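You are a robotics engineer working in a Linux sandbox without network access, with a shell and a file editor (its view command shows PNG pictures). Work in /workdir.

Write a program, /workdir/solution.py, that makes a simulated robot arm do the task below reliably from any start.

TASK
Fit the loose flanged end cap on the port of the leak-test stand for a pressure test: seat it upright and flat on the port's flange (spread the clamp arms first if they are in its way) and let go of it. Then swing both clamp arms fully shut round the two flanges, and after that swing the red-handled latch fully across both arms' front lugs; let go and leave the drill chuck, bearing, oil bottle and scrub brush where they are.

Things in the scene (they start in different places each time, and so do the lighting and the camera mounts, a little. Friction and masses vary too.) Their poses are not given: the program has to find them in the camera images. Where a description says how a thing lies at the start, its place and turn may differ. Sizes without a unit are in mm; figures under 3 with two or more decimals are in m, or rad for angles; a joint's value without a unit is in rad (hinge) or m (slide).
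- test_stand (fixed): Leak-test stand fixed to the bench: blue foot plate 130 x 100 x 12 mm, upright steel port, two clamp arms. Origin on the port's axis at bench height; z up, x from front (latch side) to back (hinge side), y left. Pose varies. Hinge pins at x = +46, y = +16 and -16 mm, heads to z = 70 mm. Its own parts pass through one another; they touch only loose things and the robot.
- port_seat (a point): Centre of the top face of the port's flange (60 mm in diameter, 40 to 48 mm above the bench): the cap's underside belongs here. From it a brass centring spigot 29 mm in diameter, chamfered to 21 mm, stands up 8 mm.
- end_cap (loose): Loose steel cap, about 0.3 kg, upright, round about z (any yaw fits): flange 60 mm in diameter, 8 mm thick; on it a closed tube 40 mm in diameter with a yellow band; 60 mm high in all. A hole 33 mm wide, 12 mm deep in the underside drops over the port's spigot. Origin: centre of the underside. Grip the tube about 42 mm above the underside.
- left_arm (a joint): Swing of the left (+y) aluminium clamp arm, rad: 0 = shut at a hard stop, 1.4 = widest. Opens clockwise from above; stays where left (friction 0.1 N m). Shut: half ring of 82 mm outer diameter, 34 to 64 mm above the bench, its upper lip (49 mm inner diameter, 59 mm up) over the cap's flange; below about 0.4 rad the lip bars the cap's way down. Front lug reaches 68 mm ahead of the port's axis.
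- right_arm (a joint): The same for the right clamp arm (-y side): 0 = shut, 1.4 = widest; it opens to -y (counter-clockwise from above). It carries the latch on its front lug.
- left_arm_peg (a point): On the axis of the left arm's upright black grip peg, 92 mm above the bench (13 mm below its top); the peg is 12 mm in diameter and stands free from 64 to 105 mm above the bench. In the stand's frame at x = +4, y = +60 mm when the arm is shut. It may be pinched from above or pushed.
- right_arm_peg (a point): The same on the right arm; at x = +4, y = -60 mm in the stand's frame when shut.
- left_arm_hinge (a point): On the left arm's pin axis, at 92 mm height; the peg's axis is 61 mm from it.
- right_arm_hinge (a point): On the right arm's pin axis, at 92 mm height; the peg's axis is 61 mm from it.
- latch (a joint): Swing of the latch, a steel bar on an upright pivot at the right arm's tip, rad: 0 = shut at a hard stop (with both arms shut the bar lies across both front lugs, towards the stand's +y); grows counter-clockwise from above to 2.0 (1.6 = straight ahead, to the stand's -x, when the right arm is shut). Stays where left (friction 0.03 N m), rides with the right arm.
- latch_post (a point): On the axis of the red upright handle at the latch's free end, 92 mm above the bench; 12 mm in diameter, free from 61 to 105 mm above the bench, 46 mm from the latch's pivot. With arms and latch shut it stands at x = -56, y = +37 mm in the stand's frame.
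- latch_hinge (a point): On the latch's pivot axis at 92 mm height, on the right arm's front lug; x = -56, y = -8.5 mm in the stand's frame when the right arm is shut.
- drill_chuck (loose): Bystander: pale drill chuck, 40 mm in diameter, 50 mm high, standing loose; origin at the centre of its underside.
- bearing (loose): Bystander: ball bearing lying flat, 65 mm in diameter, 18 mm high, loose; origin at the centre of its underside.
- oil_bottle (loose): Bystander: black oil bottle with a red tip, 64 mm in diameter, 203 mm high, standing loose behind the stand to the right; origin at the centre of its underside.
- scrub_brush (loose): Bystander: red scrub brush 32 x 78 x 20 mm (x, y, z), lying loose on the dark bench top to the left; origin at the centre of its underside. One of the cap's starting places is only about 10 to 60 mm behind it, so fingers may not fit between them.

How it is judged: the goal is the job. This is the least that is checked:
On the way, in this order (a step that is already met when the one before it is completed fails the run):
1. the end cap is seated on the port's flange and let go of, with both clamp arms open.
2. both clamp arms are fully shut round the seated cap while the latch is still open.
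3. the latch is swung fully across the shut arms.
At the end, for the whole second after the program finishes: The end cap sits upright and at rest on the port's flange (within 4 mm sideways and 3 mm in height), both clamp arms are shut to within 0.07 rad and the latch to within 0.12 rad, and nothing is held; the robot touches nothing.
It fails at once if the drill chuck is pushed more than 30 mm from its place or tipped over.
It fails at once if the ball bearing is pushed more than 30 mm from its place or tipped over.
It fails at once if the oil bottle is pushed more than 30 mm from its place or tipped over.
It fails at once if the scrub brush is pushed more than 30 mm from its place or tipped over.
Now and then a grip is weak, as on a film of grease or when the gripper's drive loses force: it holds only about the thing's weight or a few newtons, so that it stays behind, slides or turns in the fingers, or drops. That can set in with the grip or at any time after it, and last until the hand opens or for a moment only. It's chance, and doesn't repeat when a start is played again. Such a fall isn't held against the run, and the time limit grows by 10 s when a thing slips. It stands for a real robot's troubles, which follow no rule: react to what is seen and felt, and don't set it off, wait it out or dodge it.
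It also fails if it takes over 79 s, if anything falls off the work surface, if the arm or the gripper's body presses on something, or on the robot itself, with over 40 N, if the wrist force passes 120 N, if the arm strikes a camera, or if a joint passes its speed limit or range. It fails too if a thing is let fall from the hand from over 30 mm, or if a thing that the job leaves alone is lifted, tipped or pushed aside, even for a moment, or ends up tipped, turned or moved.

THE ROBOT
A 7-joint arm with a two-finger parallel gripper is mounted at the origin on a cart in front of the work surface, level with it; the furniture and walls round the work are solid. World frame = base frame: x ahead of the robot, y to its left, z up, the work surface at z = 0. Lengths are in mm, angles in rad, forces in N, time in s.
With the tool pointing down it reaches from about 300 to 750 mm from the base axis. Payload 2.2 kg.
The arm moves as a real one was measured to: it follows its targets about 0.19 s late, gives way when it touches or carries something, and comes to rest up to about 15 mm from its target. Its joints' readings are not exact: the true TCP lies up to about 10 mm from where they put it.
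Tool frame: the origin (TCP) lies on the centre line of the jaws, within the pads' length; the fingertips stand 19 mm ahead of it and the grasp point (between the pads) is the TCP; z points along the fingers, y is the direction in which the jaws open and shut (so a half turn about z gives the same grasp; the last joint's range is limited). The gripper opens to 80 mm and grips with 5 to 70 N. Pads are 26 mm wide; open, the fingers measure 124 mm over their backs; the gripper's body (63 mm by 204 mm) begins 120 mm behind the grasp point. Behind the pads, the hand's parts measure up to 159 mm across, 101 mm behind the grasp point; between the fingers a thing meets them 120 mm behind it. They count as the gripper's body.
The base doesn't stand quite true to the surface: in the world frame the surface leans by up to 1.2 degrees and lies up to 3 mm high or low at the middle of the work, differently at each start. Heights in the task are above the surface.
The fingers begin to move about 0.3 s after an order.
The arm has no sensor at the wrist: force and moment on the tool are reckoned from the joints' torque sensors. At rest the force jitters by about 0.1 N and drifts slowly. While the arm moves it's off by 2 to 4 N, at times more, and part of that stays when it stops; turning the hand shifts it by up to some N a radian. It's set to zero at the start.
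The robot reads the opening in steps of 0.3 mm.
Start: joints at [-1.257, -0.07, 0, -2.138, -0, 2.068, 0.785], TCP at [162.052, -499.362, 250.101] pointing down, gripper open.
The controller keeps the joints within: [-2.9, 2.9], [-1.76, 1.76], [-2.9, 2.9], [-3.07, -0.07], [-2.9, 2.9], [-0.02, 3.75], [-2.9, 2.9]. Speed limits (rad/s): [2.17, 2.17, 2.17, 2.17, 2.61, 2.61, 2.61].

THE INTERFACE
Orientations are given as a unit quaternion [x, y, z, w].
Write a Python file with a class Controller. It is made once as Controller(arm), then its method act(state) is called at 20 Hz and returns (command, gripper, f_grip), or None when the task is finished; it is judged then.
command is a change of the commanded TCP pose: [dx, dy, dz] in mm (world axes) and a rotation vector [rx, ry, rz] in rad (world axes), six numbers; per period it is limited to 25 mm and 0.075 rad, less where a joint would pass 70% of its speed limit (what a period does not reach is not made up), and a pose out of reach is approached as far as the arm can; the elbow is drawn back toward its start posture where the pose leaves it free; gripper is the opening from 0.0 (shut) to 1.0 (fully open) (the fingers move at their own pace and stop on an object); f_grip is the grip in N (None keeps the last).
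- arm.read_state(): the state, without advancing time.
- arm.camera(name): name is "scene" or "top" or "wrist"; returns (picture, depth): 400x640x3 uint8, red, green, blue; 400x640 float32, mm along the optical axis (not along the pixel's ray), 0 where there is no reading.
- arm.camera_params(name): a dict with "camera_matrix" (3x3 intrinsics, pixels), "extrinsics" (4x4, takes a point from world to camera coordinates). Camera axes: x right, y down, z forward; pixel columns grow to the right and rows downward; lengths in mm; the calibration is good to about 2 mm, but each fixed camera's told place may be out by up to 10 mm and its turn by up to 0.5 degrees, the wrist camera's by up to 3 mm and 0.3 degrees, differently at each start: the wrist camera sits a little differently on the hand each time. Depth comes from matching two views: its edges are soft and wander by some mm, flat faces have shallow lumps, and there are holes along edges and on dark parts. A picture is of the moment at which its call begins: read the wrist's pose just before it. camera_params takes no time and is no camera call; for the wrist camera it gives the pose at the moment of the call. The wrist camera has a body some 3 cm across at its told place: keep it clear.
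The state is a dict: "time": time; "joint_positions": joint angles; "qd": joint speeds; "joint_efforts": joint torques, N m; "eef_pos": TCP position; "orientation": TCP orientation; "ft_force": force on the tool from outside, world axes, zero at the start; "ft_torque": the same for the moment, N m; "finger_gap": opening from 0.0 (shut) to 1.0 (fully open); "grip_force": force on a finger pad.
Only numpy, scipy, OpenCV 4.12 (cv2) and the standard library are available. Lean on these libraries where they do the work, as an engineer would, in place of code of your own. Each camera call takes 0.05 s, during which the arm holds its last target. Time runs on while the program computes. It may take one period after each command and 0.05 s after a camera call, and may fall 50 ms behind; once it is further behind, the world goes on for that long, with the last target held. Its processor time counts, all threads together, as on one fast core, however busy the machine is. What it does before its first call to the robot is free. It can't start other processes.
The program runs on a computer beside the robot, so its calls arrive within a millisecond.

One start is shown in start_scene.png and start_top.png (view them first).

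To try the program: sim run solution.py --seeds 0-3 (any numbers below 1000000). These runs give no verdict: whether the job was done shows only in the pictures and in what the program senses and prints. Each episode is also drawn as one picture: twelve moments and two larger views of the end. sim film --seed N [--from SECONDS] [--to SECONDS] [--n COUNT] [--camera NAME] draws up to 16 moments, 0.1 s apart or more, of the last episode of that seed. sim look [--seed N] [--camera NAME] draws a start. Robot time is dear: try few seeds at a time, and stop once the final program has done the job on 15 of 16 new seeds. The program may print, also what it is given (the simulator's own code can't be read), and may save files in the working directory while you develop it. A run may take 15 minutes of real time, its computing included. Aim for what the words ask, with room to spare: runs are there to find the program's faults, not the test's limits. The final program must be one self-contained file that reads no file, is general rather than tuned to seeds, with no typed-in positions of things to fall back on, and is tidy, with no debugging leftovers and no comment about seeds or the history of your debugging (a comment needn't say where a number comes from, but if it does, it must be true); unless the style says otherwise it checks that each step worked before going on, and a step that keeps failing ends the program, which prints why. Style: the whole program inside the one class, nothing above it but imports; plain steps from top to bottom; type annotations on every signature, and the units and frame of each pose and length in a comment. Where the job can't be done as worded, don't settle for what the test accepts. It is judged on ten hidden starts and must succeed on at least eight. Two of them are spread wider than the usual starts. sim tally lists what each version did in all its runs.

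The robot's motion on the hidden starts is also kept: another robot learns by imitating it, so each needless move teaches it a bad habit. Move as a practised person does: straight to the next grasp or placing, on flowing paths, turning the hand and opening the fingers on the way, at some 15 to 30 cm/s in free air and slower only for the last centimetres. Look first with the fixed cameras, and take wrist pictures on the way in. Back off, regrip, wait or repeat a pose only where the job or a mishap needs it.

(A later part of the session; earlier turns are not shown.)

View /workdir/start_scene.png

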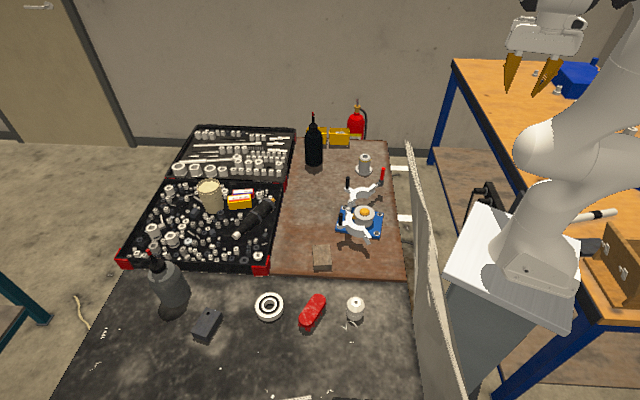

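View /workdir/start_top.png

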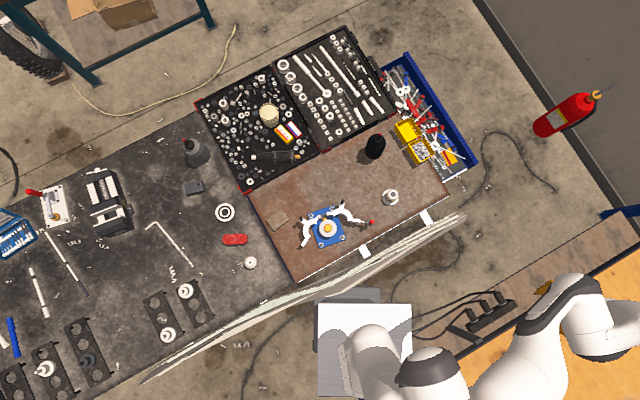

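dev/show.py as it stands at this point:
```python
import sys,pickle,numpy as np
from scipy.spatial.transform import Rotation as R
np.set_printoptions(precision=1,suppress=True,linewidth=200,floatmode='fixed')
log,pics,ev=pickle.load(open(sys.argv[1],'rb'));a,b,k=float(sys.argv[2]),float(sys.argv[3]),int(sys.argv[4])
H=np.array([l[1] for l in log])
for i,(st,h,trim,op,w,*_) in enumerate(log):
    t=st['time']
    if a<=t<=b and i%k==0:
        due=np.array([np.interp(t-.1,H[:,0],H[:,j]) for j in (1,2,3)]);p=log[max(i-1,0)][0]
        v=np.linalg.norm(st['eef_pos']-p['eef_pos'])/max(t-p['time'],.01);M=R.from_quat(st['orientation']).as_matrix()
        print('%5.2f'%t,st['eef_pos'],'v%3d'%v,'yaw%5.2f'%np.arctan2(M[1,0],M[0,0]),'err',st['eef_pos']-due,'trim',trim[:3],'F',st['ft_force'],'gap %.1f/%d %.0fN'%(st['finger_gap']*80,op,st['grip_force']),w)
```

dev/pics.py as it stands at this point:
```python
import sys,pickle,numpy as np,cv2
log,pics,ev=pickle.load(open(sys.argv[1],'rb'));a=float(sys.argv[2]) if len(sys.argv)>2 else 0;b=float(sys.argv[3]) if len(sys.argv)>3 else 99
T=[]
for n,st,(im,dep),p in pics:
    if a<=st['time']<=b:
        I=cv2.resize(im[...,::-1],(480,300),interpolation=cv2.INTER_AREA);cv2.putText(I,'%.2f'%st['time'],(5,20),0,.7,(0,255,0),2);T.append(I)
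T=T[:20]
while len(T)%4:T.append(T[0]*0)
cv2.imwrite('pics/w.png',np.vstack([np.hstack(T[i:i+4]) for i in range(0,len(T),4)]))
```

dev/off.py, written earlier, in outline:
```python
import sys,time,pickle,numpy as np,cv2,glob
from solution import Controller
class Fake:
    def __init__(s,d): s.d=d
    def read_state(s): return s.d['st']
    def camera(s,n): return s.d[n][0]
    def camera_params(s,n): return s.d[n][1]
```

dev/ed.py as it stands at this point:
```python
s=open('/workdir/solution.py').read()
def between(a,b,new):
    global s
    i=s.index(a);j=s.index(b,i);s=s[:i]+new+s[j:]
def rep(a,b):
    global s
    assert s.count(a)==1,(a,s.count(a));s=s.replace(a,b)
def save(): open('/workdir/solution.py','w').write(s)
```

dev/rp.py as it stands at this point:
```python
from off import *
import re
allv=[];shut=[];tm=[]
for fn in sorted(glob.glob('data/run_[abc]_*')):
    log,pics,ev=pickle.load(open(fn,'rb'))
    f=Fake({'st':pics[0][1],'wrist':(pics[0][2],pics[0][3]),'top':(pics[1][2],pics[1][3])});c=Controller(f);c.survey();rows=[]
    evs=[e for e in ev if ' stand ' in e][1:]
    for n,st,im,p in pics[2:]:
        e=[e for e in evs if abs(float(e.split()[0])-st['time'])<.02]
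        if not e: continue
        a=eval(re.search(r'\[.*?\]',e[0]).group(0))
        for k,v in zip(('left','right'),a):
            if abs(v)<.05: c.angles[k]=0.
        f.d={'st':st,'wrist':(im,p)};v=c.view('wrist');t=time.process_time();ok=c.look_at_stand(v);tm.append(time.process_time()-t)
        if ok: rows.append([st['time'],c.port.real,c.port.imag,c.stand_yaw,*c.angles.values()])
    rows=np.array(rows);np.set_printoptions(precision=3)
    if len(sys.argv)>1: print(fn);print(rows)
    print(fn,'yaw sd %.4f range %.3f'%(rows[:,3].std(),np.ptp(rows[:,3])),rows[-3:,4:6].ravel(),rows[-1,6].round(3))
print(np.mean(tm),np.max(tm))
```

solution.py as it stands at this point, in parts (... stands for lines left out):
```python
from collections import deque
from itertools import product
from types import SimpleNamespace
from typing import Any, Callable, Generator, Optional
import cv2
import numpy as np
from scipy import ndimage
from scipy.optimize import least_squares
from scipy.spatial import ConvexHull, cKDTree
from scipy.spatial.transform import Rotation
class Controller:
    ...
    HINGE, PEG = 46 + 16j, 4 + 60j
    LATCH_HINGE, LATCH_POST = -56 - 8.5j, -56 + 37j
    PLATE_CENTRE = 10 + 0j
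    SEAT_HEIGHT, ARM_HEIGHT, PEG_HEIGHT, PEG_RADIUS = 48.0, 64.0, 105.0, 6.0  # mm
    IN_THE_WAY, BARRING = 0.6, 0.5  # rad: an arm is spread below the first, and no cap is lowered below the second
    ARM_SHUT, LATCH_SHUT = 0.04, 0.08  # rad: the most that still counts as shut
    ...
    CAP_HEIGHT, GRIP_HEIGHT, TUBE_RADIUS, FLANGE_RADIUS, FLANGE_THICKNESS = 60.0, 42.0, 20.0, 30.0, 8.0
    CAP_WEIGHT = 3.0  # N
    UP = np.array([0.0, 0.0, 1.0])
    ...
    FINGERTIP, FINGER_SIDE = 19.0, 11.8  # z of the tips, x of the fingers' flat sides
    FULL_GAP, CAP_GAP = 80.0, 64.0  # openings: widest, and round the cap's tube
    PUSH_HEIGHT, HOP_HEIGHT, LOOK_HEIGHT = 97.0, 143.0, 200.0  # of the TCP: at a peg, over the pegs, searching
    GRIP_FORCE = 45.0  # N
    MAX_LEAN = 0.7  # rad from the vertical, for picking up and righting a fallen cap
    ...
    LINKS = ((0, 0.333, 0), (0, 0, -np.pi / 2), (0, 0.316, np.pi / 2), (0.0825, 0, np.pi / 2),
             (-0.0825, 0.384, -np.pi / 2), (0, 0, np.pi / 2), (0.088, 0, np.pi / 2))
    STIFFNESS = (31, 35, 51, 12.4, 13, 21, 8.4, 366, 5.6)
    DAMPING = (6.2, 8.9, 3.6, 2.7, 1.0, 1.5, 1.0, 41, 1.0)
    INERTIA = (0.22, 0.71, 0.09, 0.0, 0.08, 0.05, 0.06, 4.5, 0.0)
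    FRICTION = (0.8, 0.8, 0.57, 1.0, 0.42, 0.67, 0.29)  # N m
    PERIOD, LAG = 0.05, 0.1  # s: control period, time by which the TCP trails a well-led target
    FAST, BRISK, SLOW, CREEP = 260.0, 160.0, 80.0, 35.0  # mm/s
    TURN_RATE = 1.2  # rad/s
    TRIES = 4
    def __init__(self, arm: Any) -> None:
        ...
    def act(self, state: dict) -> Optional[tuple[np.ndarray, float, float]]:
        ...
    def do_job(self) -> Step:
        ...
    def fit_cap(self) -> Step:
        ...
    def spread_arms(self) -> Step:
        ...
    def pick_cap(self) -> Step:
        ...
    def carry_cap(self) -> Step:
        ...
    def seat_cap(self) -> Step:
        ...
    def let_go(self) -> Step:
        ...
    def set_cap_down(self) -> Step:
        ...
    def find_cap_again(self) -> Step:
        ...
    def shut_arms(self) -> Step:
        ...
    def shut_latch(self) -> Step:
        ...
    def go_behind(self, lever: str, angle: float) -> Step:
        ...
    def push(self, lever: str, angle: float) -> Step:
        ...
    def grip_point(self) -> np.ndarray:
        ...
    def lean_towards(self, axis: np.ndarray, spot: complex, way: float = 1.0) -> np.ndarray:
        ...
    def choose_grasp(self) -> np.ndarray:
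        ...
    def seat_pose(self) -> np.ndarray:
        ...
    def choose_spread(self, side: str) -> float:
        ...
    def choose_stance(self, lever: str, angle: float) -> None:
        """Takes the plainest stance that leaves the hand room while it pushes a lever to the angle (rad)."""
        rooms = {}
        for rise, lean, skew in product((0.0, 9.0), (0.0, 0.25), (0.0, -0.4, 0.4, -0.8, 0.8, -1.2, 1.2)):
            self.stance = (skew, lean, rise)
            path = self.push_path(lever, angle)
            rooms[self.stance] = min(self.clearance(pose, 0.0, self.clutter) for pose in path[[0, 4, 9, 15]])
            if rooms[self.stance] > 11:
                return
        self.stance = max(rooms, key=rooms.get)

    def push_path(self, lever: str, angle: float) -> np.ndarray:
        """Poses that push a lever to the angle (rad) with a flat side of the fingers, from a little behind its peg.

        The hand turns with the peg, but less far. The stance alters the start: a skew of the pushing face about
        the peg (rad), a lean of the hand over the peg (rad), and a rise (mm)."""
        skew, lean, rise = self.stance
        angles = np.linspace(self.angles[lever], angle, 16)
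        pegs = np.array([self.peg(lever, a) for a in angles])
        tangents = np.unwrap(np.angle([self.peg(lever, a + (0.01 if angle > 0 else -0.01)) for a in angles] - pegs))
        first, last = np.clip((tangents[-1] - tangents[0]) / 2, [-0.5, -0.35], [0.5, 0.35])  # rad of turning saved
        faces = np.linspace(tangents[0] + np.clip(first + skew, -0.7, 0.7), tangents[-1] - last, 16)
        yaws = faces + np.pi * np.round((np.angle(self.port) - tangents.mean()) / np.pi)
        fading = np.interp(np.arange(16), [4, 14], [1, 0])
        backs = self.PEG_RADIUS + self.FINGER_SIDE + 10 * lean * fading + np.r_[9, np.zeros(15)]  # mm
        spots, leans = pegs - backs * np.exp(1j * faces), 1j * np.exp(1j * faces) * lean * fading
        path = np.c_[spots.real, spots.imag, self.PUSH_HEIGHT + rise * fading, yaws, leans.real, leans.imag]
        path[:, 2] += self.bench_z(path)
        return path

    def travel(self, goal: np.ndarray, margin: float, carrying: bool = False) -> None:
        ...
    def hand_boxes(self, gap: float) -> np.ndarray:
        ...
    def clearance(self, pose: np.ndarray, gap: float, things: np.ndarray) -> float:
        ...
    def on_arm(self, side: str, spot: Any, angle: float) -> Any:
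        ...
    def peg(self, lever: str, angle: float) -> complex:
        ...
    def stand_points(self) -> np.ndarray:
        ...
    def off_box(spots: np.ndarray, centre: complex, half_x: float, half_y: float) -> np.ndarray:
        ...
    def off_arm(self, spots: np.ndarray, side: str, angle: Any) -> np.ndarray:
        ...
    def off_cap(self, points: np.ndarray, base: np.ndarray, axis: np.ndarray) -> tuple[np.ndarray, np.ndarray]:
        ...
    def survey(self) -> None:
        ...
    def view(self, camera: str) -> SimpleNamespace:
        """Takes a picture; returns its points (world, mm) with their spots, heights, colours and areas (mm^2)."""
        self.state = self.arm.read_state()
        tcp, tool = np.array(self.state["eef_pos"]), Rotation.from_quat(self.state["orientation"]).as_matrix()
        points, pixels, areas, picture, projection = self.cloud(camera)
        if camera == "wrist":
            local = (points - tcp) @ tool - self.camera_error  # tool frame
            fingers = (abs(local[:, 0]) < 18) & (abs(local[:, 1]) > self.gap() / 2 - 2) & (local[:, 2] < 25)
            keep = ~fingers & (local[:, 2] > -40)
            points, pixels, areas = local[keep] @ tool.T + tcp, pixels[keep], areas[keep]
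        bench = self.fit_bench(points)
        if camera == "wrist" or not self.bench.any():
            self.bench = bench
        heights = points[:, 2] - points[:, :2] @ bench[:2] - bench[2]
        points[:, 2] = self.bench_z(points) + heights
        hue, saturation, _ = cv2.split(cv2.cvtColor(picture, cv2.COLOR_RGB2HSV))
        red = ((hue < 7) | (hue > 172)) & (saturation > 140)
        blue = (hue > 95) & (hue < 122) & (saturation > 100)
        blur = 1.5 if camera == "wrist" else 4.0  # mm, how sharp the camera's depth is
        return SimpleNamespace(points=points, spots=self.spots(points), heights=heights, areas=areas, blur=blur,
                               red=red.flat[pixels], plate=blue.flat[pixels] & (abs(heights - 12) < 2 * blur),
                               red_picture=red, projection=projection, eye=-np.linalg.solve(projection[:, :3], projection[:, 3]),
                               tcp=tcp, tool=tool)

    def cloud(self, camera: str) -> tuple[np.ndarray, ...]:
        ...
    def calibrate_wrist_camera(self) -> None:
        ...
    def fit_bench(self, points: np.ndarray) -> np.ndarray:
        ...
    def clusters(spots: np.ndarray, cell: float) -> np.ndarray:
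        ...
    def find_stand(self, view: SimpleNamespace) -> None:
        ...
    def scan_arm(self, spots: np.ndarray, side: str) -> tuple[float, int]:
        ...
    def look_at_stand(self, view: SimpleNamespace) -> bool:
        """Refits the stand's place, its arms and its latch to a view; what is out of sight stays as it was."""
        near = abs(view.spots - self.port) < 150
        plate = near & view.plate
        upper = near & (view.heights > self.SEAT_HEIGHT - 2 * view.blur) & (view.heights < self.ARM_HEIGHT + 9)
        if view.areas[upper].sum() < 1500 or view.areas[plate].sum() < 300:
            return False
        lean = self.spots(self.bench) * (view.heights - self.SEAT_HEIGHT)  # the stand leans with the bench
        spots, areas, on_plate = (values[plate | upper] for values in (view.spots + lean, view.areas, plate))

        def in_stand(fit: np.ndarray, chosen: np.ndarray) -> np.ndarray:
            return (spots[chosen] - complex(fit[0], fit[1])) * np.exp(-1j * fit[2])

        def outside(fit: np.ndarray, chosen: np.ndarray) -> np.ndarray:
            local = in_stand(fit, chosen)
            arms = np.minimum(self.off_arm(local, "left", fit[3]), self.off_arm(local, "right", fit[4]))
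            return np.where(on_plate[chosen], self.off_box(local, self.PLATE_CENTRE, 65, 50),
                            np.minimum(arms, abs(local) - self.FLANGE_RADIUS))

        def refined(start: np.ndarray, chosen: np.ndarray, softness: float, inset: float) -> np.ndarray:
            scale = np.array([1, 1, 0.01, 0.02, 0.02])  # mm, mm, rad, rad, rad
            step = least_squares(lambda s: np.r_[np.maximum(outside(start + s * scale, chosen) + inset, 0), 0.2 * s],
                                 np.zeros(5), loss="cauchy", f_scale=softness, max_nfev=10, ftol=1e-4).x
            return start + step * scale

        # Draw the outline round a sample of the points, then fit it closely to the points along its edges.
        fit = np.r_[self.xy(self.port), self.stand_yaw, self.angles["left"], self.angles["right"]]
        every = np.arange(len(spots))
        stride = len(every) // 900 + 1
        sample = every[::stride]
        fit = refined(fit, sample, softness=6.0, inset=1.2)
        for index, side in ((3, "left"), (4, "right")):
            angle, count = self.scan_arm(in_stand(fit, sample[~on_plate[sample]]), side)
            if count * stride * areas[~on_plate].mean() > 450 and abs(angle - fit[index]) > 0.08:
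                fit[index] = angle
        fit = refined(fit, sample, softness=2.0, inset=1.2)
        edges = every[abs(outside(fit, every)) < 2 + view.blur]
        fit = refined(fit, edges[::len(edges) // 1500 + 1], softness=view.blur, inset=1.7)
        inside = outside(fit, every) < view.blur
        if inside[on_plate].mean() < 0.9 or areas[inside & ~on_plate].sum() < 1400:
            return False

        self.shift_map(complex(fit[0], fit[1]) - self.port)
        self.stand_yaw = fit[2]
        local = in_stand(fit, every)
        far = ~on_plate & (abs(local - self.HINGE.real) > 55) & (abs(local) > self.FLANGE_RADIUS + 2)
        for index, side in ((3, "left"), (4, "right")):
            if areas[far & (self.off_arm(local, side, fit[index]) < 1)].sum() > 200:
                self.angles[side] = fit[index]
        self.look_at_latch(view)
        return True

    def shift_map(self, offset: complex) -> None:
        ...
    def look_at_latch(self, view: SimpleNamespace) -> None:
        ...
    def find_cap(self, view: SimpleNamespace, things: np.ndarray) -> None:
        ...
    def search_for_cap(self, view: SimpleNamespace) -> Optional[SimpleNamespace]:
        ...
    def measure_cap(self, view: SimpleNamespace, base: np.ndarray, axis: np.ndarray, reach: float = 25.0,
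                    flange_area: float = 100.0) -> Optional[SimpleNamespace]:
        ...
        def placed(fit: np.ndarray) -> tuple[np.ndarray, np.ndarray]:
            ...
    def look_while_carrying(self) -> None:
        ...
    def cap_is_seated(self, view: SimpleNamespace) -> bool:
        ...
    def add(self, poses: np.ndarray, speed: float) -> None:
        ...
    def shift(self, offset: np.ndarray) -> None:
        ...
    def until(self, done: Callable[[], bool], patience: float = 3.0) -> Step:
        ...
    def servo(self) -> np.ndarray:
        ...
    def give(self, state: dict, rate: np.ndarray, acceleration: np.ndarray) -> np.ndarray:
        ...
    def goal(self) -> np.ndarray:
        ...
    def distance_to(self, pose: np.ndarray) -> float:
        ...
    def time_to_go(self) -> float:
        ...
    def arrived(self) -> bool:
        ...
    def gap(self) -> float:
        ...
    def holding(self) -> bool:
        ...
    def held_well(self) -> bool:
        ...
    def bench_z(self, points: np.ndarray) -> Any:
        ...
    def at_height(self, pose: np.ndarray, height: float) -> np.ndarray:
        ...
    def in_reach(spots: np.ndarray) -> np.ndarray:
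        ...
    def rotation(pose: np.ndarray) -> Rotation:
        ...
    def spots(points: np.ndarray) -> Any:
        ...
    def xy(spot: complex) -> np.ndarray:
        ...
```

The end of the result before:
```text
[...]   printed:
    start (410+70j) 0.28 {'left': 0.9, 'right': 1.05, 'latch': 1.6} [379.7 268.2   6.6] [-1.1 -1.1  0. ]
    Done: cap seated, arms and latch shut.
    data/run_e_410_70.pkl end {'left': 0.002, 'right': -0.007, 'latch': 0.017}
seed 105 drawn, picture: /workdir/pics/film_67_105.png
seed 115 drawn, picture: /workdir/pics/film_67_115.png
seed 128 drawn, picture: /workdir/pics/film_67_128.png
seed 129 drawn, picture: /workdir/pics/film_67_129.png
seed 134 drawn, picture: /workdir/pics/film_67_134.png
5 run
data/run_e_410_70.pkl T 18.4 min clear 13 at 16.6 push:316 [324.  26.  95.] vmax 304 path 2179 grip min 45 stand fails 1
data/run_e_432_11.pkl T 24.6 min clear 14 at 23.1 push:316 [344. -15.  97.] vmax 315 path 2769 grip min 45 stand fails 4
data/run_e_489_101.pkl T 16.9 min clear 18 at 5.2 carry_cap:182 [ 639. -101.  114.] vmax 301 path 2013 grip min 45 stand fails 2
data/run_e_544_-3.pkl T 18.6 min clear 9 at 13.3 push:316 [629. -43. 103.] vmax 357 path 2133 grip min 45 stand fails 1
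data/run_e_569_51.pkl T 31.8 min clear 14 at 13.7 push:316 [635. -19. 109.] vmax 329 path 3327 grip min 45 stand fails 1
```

```bash
cd /workdir; cat > dev/ev.py <<'E'
import pickle,sys
for e in pickle.load(open(sys.argv[1],'rb'))[2]:
    if float(sys.argv[2])<=float(e.split()[0])<=float(sys.argv[3]): print(e)
E
python3 dev/ev.py data/run_e_569_51.pkl 9 18; python3 dev/show.py data/run_e_569_51.pkl 12 15.5 2;  python3 dev/ev.py data/run_e_432_11.pkl 9 28; python3 dev/pics.py data/run_e_432_11.pkl 11 21; sim film --seed 128 --from 13 --to 14.6 --n 12 --camera wrist
```

View /workdir/pics/w.png

```text
 9.59 stand True (579.1+44j) -0.09 [0.62, 0.955, 1.675] tcp [577.3  43.7  94. ]
 9.59 cap guess [579.1  44.   50.6] -> (array([578.6,  44. ,  50.4]), array([-0.3,  0.5]), 1706) tcp [577.3  43.7  94. ]
 9.79 stand True (579.2+43.7j) -0.091 [0.616, 0.957, 1.677] tcp [581.5  44.6 117.7]
10.24 stand True (578.9+45j) -0.093 [0.615, 0.962, 1.677] tcp [615.1  89.7 147.8]
12.24 stand True (578.1+45.9j) -0.087 [0.0, 0.96, 1.677] tcp [608.9 109.9 118.6]
12.69 stand False (578.1+45.9j) -0.087 [0.0, 0.96, 1.677] tcp [626.3  53.1 143.9]
16.59 stand True (579.4+40.6j) -0.082 [0.011, 0.798, 1.696] tcp [526.7 -16.8 143.6]
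17.04 stand True (578.8+38.3j) -0.05 [0.037, 0.777, 1.696] tcp [526.3 -71.9 149. ]
17.34 stand True (579+38.8j) -0.071 [0.037, 0.802, 1.667] tcp [518.7 -88.3 139.9]
17.79 stand True (580.4+40.3j) -0.071 [0.017, 0.794, 1.667] tcp [576.2 -54.7 146. ]
12.04 [602.1 113.4 101.1] v 17 yaw 0.36 err [ 2.3  4.6 -0.5] trim [-1.4 -4.7  2.7] F [-1.0  0.5 -3.1] gap 0.3/0 1N go_behind:299
12.14 [604.4 111.5 106.4] v 79 yaw 0.36 err [-1.0  0.7 -1.8] trim [-1.4 -5.0  2.9] F [-4.2 -0.3 -2.8] gap 0.3/0 0N go_behind:299
12.24 [608.9 109.9 118.6] v144 yaw 0.36 err [-1.1 -2.5 -1.8] trim [-1.2 -4.5  3.2] F [-1.2 -1.5 -0.6] gap 0.3/0 0N go_behind:305
12.39 [612.0 106.9 138.1] v115 yaw 0.38 err [-2.3  0.6  0.5] trim [-0.9 -4.5  3.2] F [-4.4 -0.8  0.4] gap 0.3/0 0N go_behind:302
12.49 [614.2  98.0 143.7] v123 yaw 0.43 err [-4.3  5.0  1.6] trim [-0.3 -5.1  3.0] F [-3.0  0.2  0.5] gap 0.3/0 0N go_behind:302
12.59 [619.1  78.2 144.3] v228 yaw 0.49 err [-4.7  3.3  1.0] trim [ 0.4 -5.7  2.8] F [-2.3 -0.1 -0.4] gap 0.3/0 0N go_behind:302
12.69 [626.3  53.1 143.9] v263 yaw 0.56 err [-3.2 -2.5 -0.2] trim [ 1.1 -5.1  2.8] F [-3.1 -2.0 -1.4] gap 0.3/0 0N go_behind:305
12.84 [635.2  21.9 143.9] v182 yaw 0.64 err [-2.8 -4.3 -1.3] trim [ 1.4 -4.4  3.0] F [-4.3 -4.7  0.4] gap 0.3/0 0N push:316
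12.94 [640.6   9.8 145.2] v125 yaw 0.71 err [-2.9  2.3 -0.1] trim [ 1.9 -4.4  3.1] F [-2.4 -2.0 -0.9] gap 0.3/0 0N push:316
13.04 [646.6  -0.4 146.1] v115 yaw 0.76 err [-0.9  5.8  3.2] trim [ 2.1 -5.2  2.7] F [-2.8 -1.4  0.4] gap 0.3/0 0N push:316
13.14 [650.4  -9.1 141.9] v104 yaw 0.79 err [1.2 3.1 4.6] trim [ 2.0 -5.9  2.1] F [-1.6 -2.2  1.7] gap 0.3/0 0N push:316
13.24 [648.9 -13.3 131.0] v126 yaw 0.79 err [-0.7  0.1  1.6] trim [ 2.0 -6.0  1.7] F [-1.5 -3.1  0.8] gap 0.3/0 0N push:316
13.34 [645.7 -12.0 119.7] v110 yaw 0.79 err [-3.8  1.4 -1.6] trim [ 2.5 -6.1  1.8] F [-3.4 -1.1 -1.6] gap 0.3/0 0N push:316
13.44 [644.5 -10.6 113.4] v 49 yaw 0.78 err [-3.9  3.8 -0.9] trim [ 3.1 -6.6  2.0] F [-1.8  0.3 -1.6] gap 0.3/0 0N push:316
13.54 [642.5 -13.4 110.8] v 56 yaw 0.74 err [-2.7  3.7  0.6] trim [ 3.5 -7.2  2.0] F [-1.3 -1.0 -0.5] gap 0.3/0 0N push:316
13.64 [637.2 -19.0 108.9] v 79 yaw 0.67 err [-3.3  1.8 -0.1] trim [ 4.0 -7.5  2.0] F [ 1.7 -0.4  0.0] gap 0.3/0 2N push:316
13.74 [633.7 -18.7 109.5] v 37 yaw 0.57 err [-2.2  4.8  0.7] trim [ 4.3 -8.1  1.9] F [-0.2 -2.9 -1.1] gap 0.3/0 1N push:316
13.84 [630.9 -17.6 110.2] v 27 yaw 0.46 err [-0.9  7.6  1.8] trim [ 4.5 -9.1  1.7] F [ 0.4 -1.0 -0.9] gap 0.3/0 1N push:316
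13.94 [628.4 -18.6 109.9] v 29 yaw 0.34 err [0.8 7.8 2.3] trim [  4.5 -10.3   1.3] F [-1.3  0.1 -0.9] gap 0.3/0 1N push:316
14.04 [624.7 -19.2 108.2] v 59 yaw 0.23 err [1.5 8.1 1.6] trim [  4.2 -11.5   1.1] F [-0.9  1.2  1.7] gap 0.3/0 1N push:316
14.14 [612.7 -18.9 103.9] v129 yaw 0.12 err [-5.8  8.8 -1.5] trim [  4.8 -12.0   1.2] F [-3.1 -0.7 -1.2] gap 0.3/0 0N push:316
14.24 [607.2 -21.4 104.7] v 46 yaw 0.01 err [-6.7  6.4  0.5] trim [  5.9 -12.0   1.2] F [-2.9  1.2 -0.6] gap 0.3/0 1N push:316
14.34 [607.9 -22.8 107.1] v 16 yaw-0.11 err [-1.2  4.6  4.1] trim [  6.3 -12.0   0.7] F [-2.6 -0.3  1.2] gap 0.3/0 0N push:316
14.44 [605.6 -23.1 104.3] v 56 yaw-0.22 err [1.4 3.5 2.4] trim [  6.1 -12.0   0.2] F [-2.3  1.4  0.6] gap 0.3/0 0N push:316
14.54 [599.3 -24.1  99.1] v 85 yaw-0.33 err [-0.2  1.3 -1.7] trim [  6.1 -12.0   0.3] F [-2.2  0.9 -0.2] gap 0.3/0 0N push:316
14.64 [593.6 -24.2  97.4] v 51 yaw-0.43 err [-1.5 -0.5 -2.6] trim [  6.3 -12.0   0.7] F [-2.0 -0.2 -1.8] gap 0.3/0 0N push:316
14.74 [589.9 -22.9  98.3] v 35 yaw-0.49 err [-1.4 -0.9 -1.5] trim [  6.5 -11.9   1.0] F [-2.8  0.2 -0.2] gap 0.3/0 0N push:318
14.84 [587.9 -21.7  99.1] v 19 yaw-0.51 err [-0.2 -1.2 -0.6] trim [  6.6 -11.7   1.1] F [-1.4 -0.3 -1.2] gap 0.3/0 0N push:318
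14.94 [586.5 -20.6  98.8] v 22 yaw-0.51 err [ 0.8 -1.5 -1.0] trim [  6.5 -11.5   1.3] F [-2.4 -0.2  0.8] gap 0.3/0 0N push:318
15.04 [583.7 -19.9  97.9] v 30 yaw-0.51 err [-0.5 -1.6 -1.8] trim [  6.5 -11.2   1.5] F [-1.1  0.2  0.7] gap 0.3/0 0N push:318
15.14 [583.0 -19.2  97.9] v  7 yaw-0.51 err [-0.7 -1.2 -1.8] trim [  6.3 -11.9   0.9] F [-2.3  1.0 -0.0] gap 0.3/0 0N push:325
15.24 [583.2 -18.2  98.0] v 10 yaw-0.51 err [-0.5 -0.2 -1.7] trim [  6.4 -11.8   1.1] F [-2.4  0.6  1.0] gap 0.3/0 0N push:325
15.34 [584.2 -18.1  99.0] v 19 yaw-0.51 err [-0.2  0.2 -0.9] trim [  6.4 -11.8   1.3] F [-3.2  1.1 -0.5] gap 0.3/0 0N push:325
15.44 [587.4 -20.0 102.5] v 65 yaw-0.51 err [-0.2  0.1  0.9] trim [  6.5 -11.9   1.3] F [-2.0  1.1 -2.4] gap 0.3/0 0N go_behind:299
10.35 stand True (447.6+7.9j) 0.223 [0.737, 0.802, 1.475] tcp [448.7   6.8  92.1]
10.35 cap guess [447.6   7.9  48.4] -> (array([446.6,   7.5,  48.5]), array([-0.4,  0.6]), 1820) tcp [448.7   6.8  92.1]
10.55 stand True (447.6+8.1j) 0.21 [0.721, 0.817, 1.475] tcp [451.2   7.5 114.4]
11.00 stand True (447.4+9.5j) 0.208 [0.713, 0.817, 1.475] tcp [473.9  63.9 143.3]
13.25 stand True (447.3+9.1j) 0.219 [0.0, 0.805, 1.475] tcp [467.4  62.2 140.5]
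13.70 stand False (447.3+9.1j) 0.219 [0.0, 0.805, 1.475] tcp [514.8 -23.1 144. ]
16.35 stand True (448.2+6j) 0.207 [0.003, -0.008, 1.475] tcp [428.4 -48.3 140.9]
16.80 stand True (443.4+3.2j) 0.232 [-0.058, 0.049, 1.174] tcp [367.8 -44.  142.5]
18.00 stand True (447.9+5.3j) 0.2 [-0.0, -0.005, 1.174] tcp [414.1 -56.6 142.3]
18.45 stand True (449.2+5j) 0.223 [0.033, -0.005, 1.174] tcp [463.1 -63.  144. ]
21.20 stand True (447.6+5.7j) 0.208 [0.007, -0.009, 1.174] tcp [408.7 -48.5 141.6]
21.65 stand True (446.7+5.6j) 0.195 [-0.005, 0.003, 1.456] tcp [362.6 -35.1 143.3]
24.65 stand True (445.8+7.1j) 0.198 [-0.0, -0.005, -0.012] tcp [362.2  19.6 137.7]
24.65 cap guess [445.8   7.1  49.7] -> (array([447.4,   5.5,  49.7]), array([-0.8,  0.2]), 1320) tcp [362.2  19.6 137.7]
picture: /workdir/pics/part_0_128.png
```

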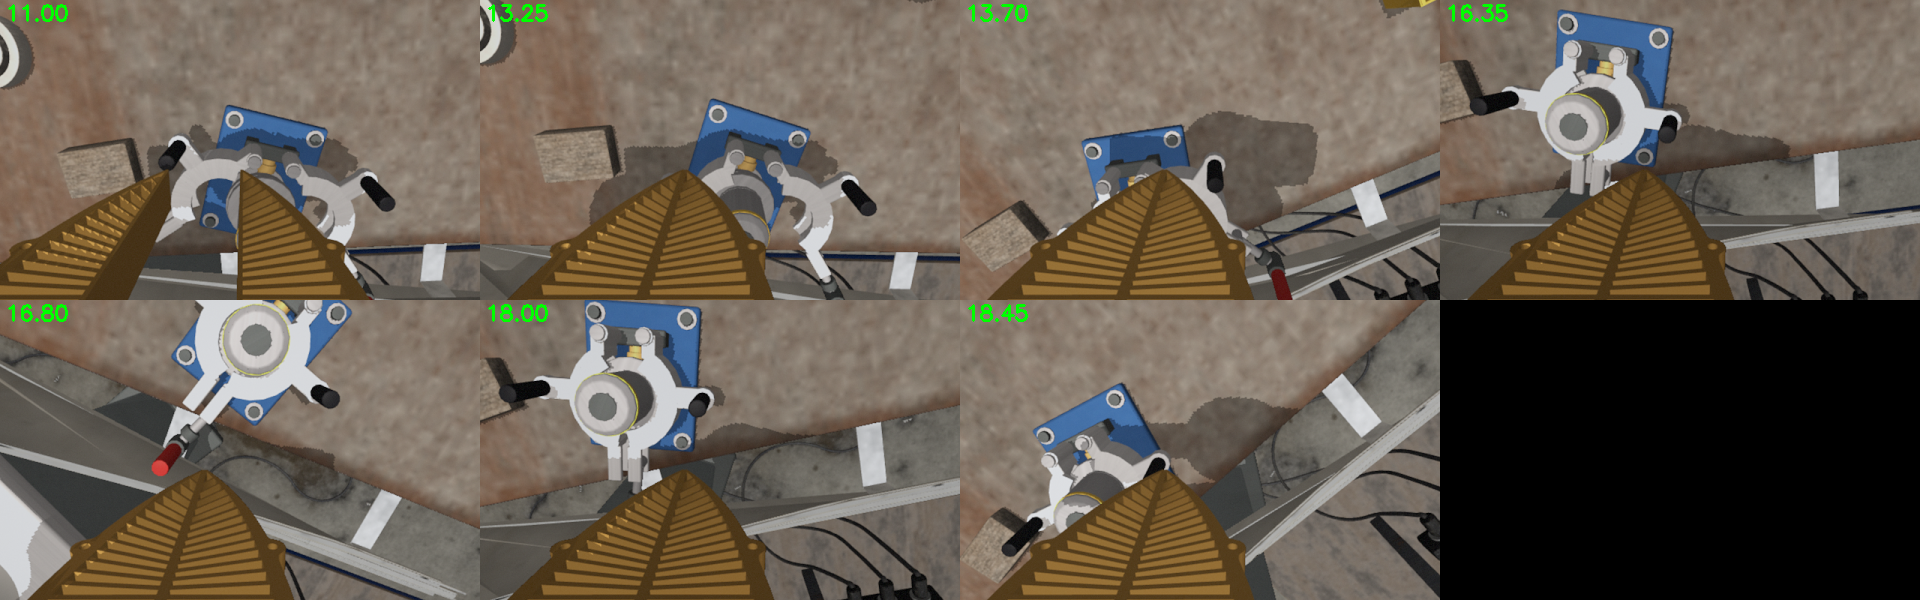

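```bash
cd /workdir; export OPENBLAS_NUM_THREADS=1; cat > dev/lat.py <<'E'
from off import *
import re
from scipy.spatial.transform import Rotation as R
for fn in sorted(glob.glob('data/run_[%s]_*'%sys.argv[1])):
    log,pics,ev=pickle.load(open(fn,'rb'));c=object.__new__(Controller);S=[]
    for e in ev:
        m=re.match(r'\s*([\d.]+) stand True (\S+) (\S+) (\[.*?\])',e)
        if m: S.append((float(m[1]),complex(m[2]),float(m[3]),eval(m[4])))
    segs=[];prev=False
    for l in log:
        p=l[4].startswith('push')
        if p and not prev: segs.append([])
        if p: segs[-1].append(l[0])
        prev=p
    out=[]
    for sg in segs:
        _,c.port,c.stand_yaw,a=[s for s in S if s[0]<=sg[0]['time']+.01][-1];c.angles=dict(zip(('left','right','latch'),a))
        low=[st for st in sg if st['eef_pos'][2]<118]
        if not low: continue
        p0=c.spots(low[0]['eef_pos']);lev=min(c.angles,key=lambda k:abs(c.peg(k,c.angles[k])-p0));A=np.linspace(-.1,2,400);pg=np.array([c.peg(lev,x) for x in A]);lat=[];gap0=None
        for st in low:
            M=R.from_quat(st['orientation']).as_matrix();x=complex(M[0,0],M[1,0]);loc=(pg-c.spots(st['eef_pos']))/x
            now=(c.peg(lev,c.angles[lev])-c.spots(st['eef_pos']))/x
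            if gap0 is None: sgn=np.sign(now.real);gap0=abs(now.real)-17.8
            if st['grip_force']>.3:
                k=np.argmin(abs(loc.real*sgn-17.8)+(abs(loc)>45)*99);lat.append(loc[k].imag)
        if lat: out.append('%s gap %.0f lat %+.0f..%+.0f'%(lev[:2],gap0,min(lat),max(lat)))
    print(fn[9:-4].ljust(10),' | '.join(out))
E
python3 dev/lat.py cde; cat > dev/v8.py <<'E'
from off import *
log,pics,ev=pickle.load(open('data/run_e_432_11.pkl','rb'))
f=Fake({'st':pics[0][1],'wrist':(pics[0][2],pics[0][3]),'top':(pics[1][2],pics[1][3])});c=Controller(f);c.survey()
for n,st,im,p in pics[2:-2]:
    f.d={'st':st,'wrist':(im,p)};v=c.view('wrist');m=(abs(v.spots-(447+7j))<70)&(abs(v.heights-64)<5);print(round(st['time'],2),c.bench*[1000,1000,1],round(c.bench_z(np.array([447,7])),1),np.median(v.heights[m]).round(1),np.median(v.heights[v.plate]).round(1))
E
python3 dev/v8.py 2>/dev/null
```

```text
c_480_98   le gap 10 lat -3..-2 | le gap 8 lat -2..-1 | ri gap 8 lat +0..+3 | la gap 11 lat -1..+4
c_507_181  le gap 7 lat -2..+1 | ri gap 8 lat +2..+3 | la gap 10 lat -1..+2
c_546_92   le gap 10 lat -1..-1 | le gap 9 lat -3..-1 | ri gap 8 lat -1..-0 | la gap 9 lat -3..+0
d_497_-19  le gap 8 lat -3..-1 | ri gap 7 lat +2..+8 | la gap 10 lat -0..+3
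d_514_132  le gap 10 lat -1..-0 | le gap 7 lat -4..-0 | ri gap 8 lat +2..+6 | la gap 9 lat -0..+2
d_529_78   le gap 8 lat -1..+1 | ri gap 9 lat -2..+0 | la gap 10 lat -1..+2
d_531_-9   le gap 8 lat -1..+0 | ri gap 8 lat +1..+4 | la gap 9 lat -2..+1
d_536_116  le gap 10 lat -1..-0 | le gap 7 lat -3..-1 | ri gap 8 lat +2..+4 | la gap 10 lat -1..+2
d_542_63   le gap 9 lat -1..+0 | le gap 9 lat -2..+1 | ri gap 9 lat +0..+3 | la gap 11 lat -3..+0
d_571_26   le gap 11 lat -1..-1 | le gap 7 lat -2..-0 | ri gap 8 lat +1..+2 | la gap 10 lat -2..+1
d_575_52   le gap 8 lat -2..+1 | ri gap 8 lat +1..+4 | la gap 9 lat -2..+0
e_410_70   le gap 7 lat -1..+2 | ri gap 7 lat -1..+4 | la gap 10 lat +0..+4
e_432_11   le gap 11 lat -0..+1 | le gap 9 lat +0..+2 | ri gap 8 lat +0..+2 | ri gap 8 lat -2..-1 | la gap 10 lat -1..+4
e_489_101  le gap 7 lat -1..-0 | ri gap 7 lat -0..+2 | la gap 10 lat -1..+3
e_544_-3   le gap 9 lat -2..-2 | le gap 10 lat -3..-1 | ri gap 6 lat -5..-0 | la gap 9 lat -2..+0
e_569_51   le gap 10 lat +0..+0 | le gap 8 lat -5..-1 | ri gap 11 lat -11..-4 | ri gap -10 lat -32..-27
2.35 [  5.04 -18.35  -1.78] 0.3 63.9 12.0
2.8 [  8.71 -14.36  -2.75] 1.0 64.0 12.0
4.05 [ 11.84 -11.    -4.49] 0.7 63.9 11.9
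5.55 [  9.13 -22.78  -6.59] -2.7 nan 11.9
5.85 [  7.81 -24.73  -6.78] -3.5 63.4 13.2
6.25 [  8.43 -24.27  -7.2 ] -3.6 nan 13.2
7.75 [  8.74 -24.13  -7.3 ] -3.6 nan 12.9
8.35 [ 10.18 -20.98  -6.41] -2.0 64.1 12.3
8.65 [ 10.92 -18.12  -5.47] -0.7 63.7 11.8
8.9 [ 10.36 -15.39  -4.4 ] 0.1 63.9 11.9
10.35 [ 10.36 -12.47  -4.11] 0.4 63.9 11.9
10.55 [ 10.76 -12.76  -4.29] 0.4 64.0 12.0
11.0 [ 11.23 -11.77  -4.36] 0.6 64.0 11.9
13.25 [ 10.63 -11.44  -4.1 ] 0.6 64.0 11.9
13.7 [ 10.01 -16.    -4.93] -0.6 63.9 11.9
16.35 [  8.82 -14.26  -3.53] 0.3 63.9 11.9
16.8 [  7.16 -12.99  -2.11] 1.0 63.9 12.0
18.0 [  8.76 -14.68  -3.48] 0.3 63.9 11.9
18.45 [  9.07 -17.88  -4.39] -0.5 63.9 12.0
21.2 [  7.97 -14.16  -2.9 ] 0.6 64.0 12.0
21.65 [  6.27 -12.97  -1.62] 1.1 64.0 12.0
24.65 [  9.58 -11.1   -2.46] 1.7 64.0 11.9
```

```bash
cd /workdir; export OPENBLAS_NUM_THREADS=1; cat > dev/e5.py <<'E'
from ed import *
rep("""        for rise, lean, skew in product((0.0, 9.0), (0.0, 0.25), (0.0, -0.4, 0.4, -0.8, 0.8, -1.2, 1.2)):
            self.stance = (skew, lean, rise)
""","""        stances = product((0.0, -0.35, 0.35, -0.7, 0.7), (0.0, 0.2, 0.4), (0.0, 6.0))
        for self.stance in sorted(stances, key=lambda stance: np.abs(stance) @ [1, 1, 0.07]):
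""")
rep("""        first, last = np.clip((tangents[-1] - tangents[0]) / 2, [-0.5, -0.35], [0.5, 0.35])  # rad of turning saved
        faces = np.linspace(tangents[0] + np.clip(first + skew, -0.7, 0.7), tangents[-1] - last, 16)
""","""        saved = np.clip((tangents[-1] - tangents[0]) / 2, -0.38, 0.38)  # rad of turning, at either end
        faces = np.linspace(tangents[0] + np.clip(saved + skew, -0.5, 0.5), tangents[-1] - saved, 16)
""")
rep("""        near = abs(view.spots - self.port) < 150
        plate = near & view.plate
        upper = near & (view.heights > self.SEAT_HEIGHT - 2 * view.blur) & (view.heights < self.ARM_HEIGHT + 9)
""","""        radii = abs(view.spots - self.port)
        plate = (radii < 130) & view.plate
        lowest = np.where(radii < 55, self.SEAT_HEIGHT - 2 * view.blur, self.ARM_HEIGHT - view.thinning)
        upper = (radii < 140) & (view.heights > lowest) & (view.heights < self.ARM_HEIGHT + 9)
""")
rep("""            step = least_squares(lambda s: np.r_[np.maximum(outside(start + s * scale, chosen) + inset, 0), 0.2 * s],
                                 np.zeros(5), loss="cauchy", f_scale=softness, max_nfev=10, ftol=1e-4).x
            return start + step * scale
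""","""
            def misses(step: np.ndarray) -> np.ndarray:
                trial = start + step * scale
                past_stops = np.repeat(200 * np.minimum(trial[3:], 0), 20)
                return np.r_[np.maximum(outside(trial, chosen) + inset, 0), 0.2 * step, past_stops]

            return start + scale * least_squares(misses, np.zeros(5), loss="cauchy", f_scale=softness,
                                                 max_nfev=10, ftol=1e-4).x
""")
rep("""        fit = refined(fit, sample, softness=6.0, inset=1.2)
""","""        fit = refined(fit, sample[outside(fit, sample) < 30], softness=6.0, inset=1.2)
""")
rep("""        fit = refined(fit, sample, softness=2.0, inset=1.2)
""","""        fit = refined(fit, sample[outside(fit, sample) < 12], softness=2.0, inset=1.2)
""")
rep("""        blur = 1.5 if camera == "wrist" else 4.0  # mm, how sharp the camera's depth is
""","""        blur, thinning = (1.5, 2.5) if camera == "wrist" else (4.0, 24.0)  # mm: depth error; thin parts read this low
""")
rep("areas=areas, blur=blur,\n","areas=areas, blur=blur,\n                               thinning=thinning,\n")
save()
E
python3 dev/e5.py; sed -i 's/\[abc\]/[a-e]/' dev/rp.py; python3 dev/rp.py;  python3 dev/many.py | sort | grep -e "('" -e FAIL | sed 's/misfit [^ ]*//'
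```

```text
data/run_a_548_36.pkl yaw sd 0.0030 range 0.011 [ 0.     1.065 -0.    -0.    -0.001 -0.   ] -0.019
data/run_b_502_41.pkl yaw sd 0.0065 range 0.031 [ 0.001 -0.    -0.    -0.    -0.001 -0.001] -0.004
data/run_c_480_98.pkl yaw sd 0.0072 range 0.027 [-0.    -0.    -0.    -0.    -0.001 -0.001] 0.023
data/run_c_507_181.pkl yaw sd 0.0066 range 0.020 [-0.    -0.    -0.    -0.    -0.001 -0.   ] 0.004
data/run_c_546_92.pkl yaw sd 0.0098 range 0.048 [-0.    -0.    -0.    -0.    -0.001 -0.001] -0.021
data/run_d_497_-19.pkl yaw sd 0.0062 range 0.024 [-0.    -0.    -0.001 -0.001 -0.001 -0.001] -0.01
data/run_d_514_132.pkl yaw sd 0.0060 range 0.024 [-0.001 -0.001 -0.    -0.    -0.001 -0.001] 0.013
data/run_d_529_78.pkl yaw sd 0.0040 range 0.014 [-0.    -0.    -0.    -0.    -0.001 -0.001] 0.005
data/run_d_531_-9.pkl yaw sd 0.0091 range 0.038 [-0.    -0.001 -0.    -0.    -0.001 -0.001] 0.002
data/run_d_536_116.pkl yaw sd 0.0046 range 0.017 [-0.    -0.    -0.    -0.    -0.001 -0.   ] 0.004
data/run_d_542_63.pkl yaw sd 0.0079 range 0.031 [-0.    -0.    -0.001 -0.001 -0.001 -0.   ] 0.019
data/run_d_571_26.pkl yaw sd 0.0060 range 0.021 [-0.001 -0.001 -0.    -0.    -0.001 -0.   ] -0.005
data/run_d_575_52.pkl yaw sd 0.0040 range 0.013 [-0.001 -0.001 -0.001 -0.001 -0.001 -0.001] -0.028
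data/run_e_410_70.pkl yaw sd 0.0080 range 0.032 [-0.    -0.    -0.001 -0.001 -0.    -0.   ] 0.01
data/run_e_432_11.pkl yaw sd 0.0064 range 0.023 [ 0.    -0.    -0.    -0.    -0.001 -0.001] -0.019
data/run_e_489_101.pkl yaw sd 0.0119 range 0.044 [-0.    -0.    -0.    -0.001 -0.001 -0.001] -0.007
data/run_e_544_-3.pkl yaw sd 0.0063 range 0.025 [ 0.    -0.    -0.    -0.    -0.001 -0.001] -0.013
data/run_e_569_51.pkl yaw sd 0.0113 range 0.053 [ 0.033  0.787 -0.     0.816 -0.     0.812] 1.654
0.016825033530769244 0.028412449999999367
116: (567+100j)  0.32 [0.73 0.99 1.25] [ 564. -164.]  grasp 0.02 room 51 push room [36. 13. 53.] peg-bottle 93 [('right', (0.0, 0.2, 0.0))] 0.009 0.22 seat room 46
119: (580+91j) -0.24 [0.93 0.79 1.48] [427. 197.]  grasp 0.10 room 49 push room [29.  8. 58.] peg-bottle 51 [('right', (0.35, 0.0, 0.0))] 0.027 0.23 seat room 29
128: (569+51j) -0.02 [0.41 0.95 1.65] [536. 174.]  grasp -0.86 room 23 push room [30.  3. 60.] peg-bottle 42 [0.72, ('right', (0.7, 0.2, 0.0))] 0.032 0.22 seat room 49
134: (544-3j)  0.22 [0.56 0.98 1.65] [499. 180.]  grasp 0.48 room 21 push room [56.  5. 59.] peg-bottle 42 [0.9, ('right', (0.7, 0.4, 6.0))] 0.027 0.22 seat room 41
138: (517+86j)  0.32 [1.   0.95 1.55] [444. 459.]  grasp 0.56 room 29 push room [56. 13. 54.] peg-bottle 60 [('right', (0.35, 0.0, 0.0))] 0.010 0.21 seat room 47
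```

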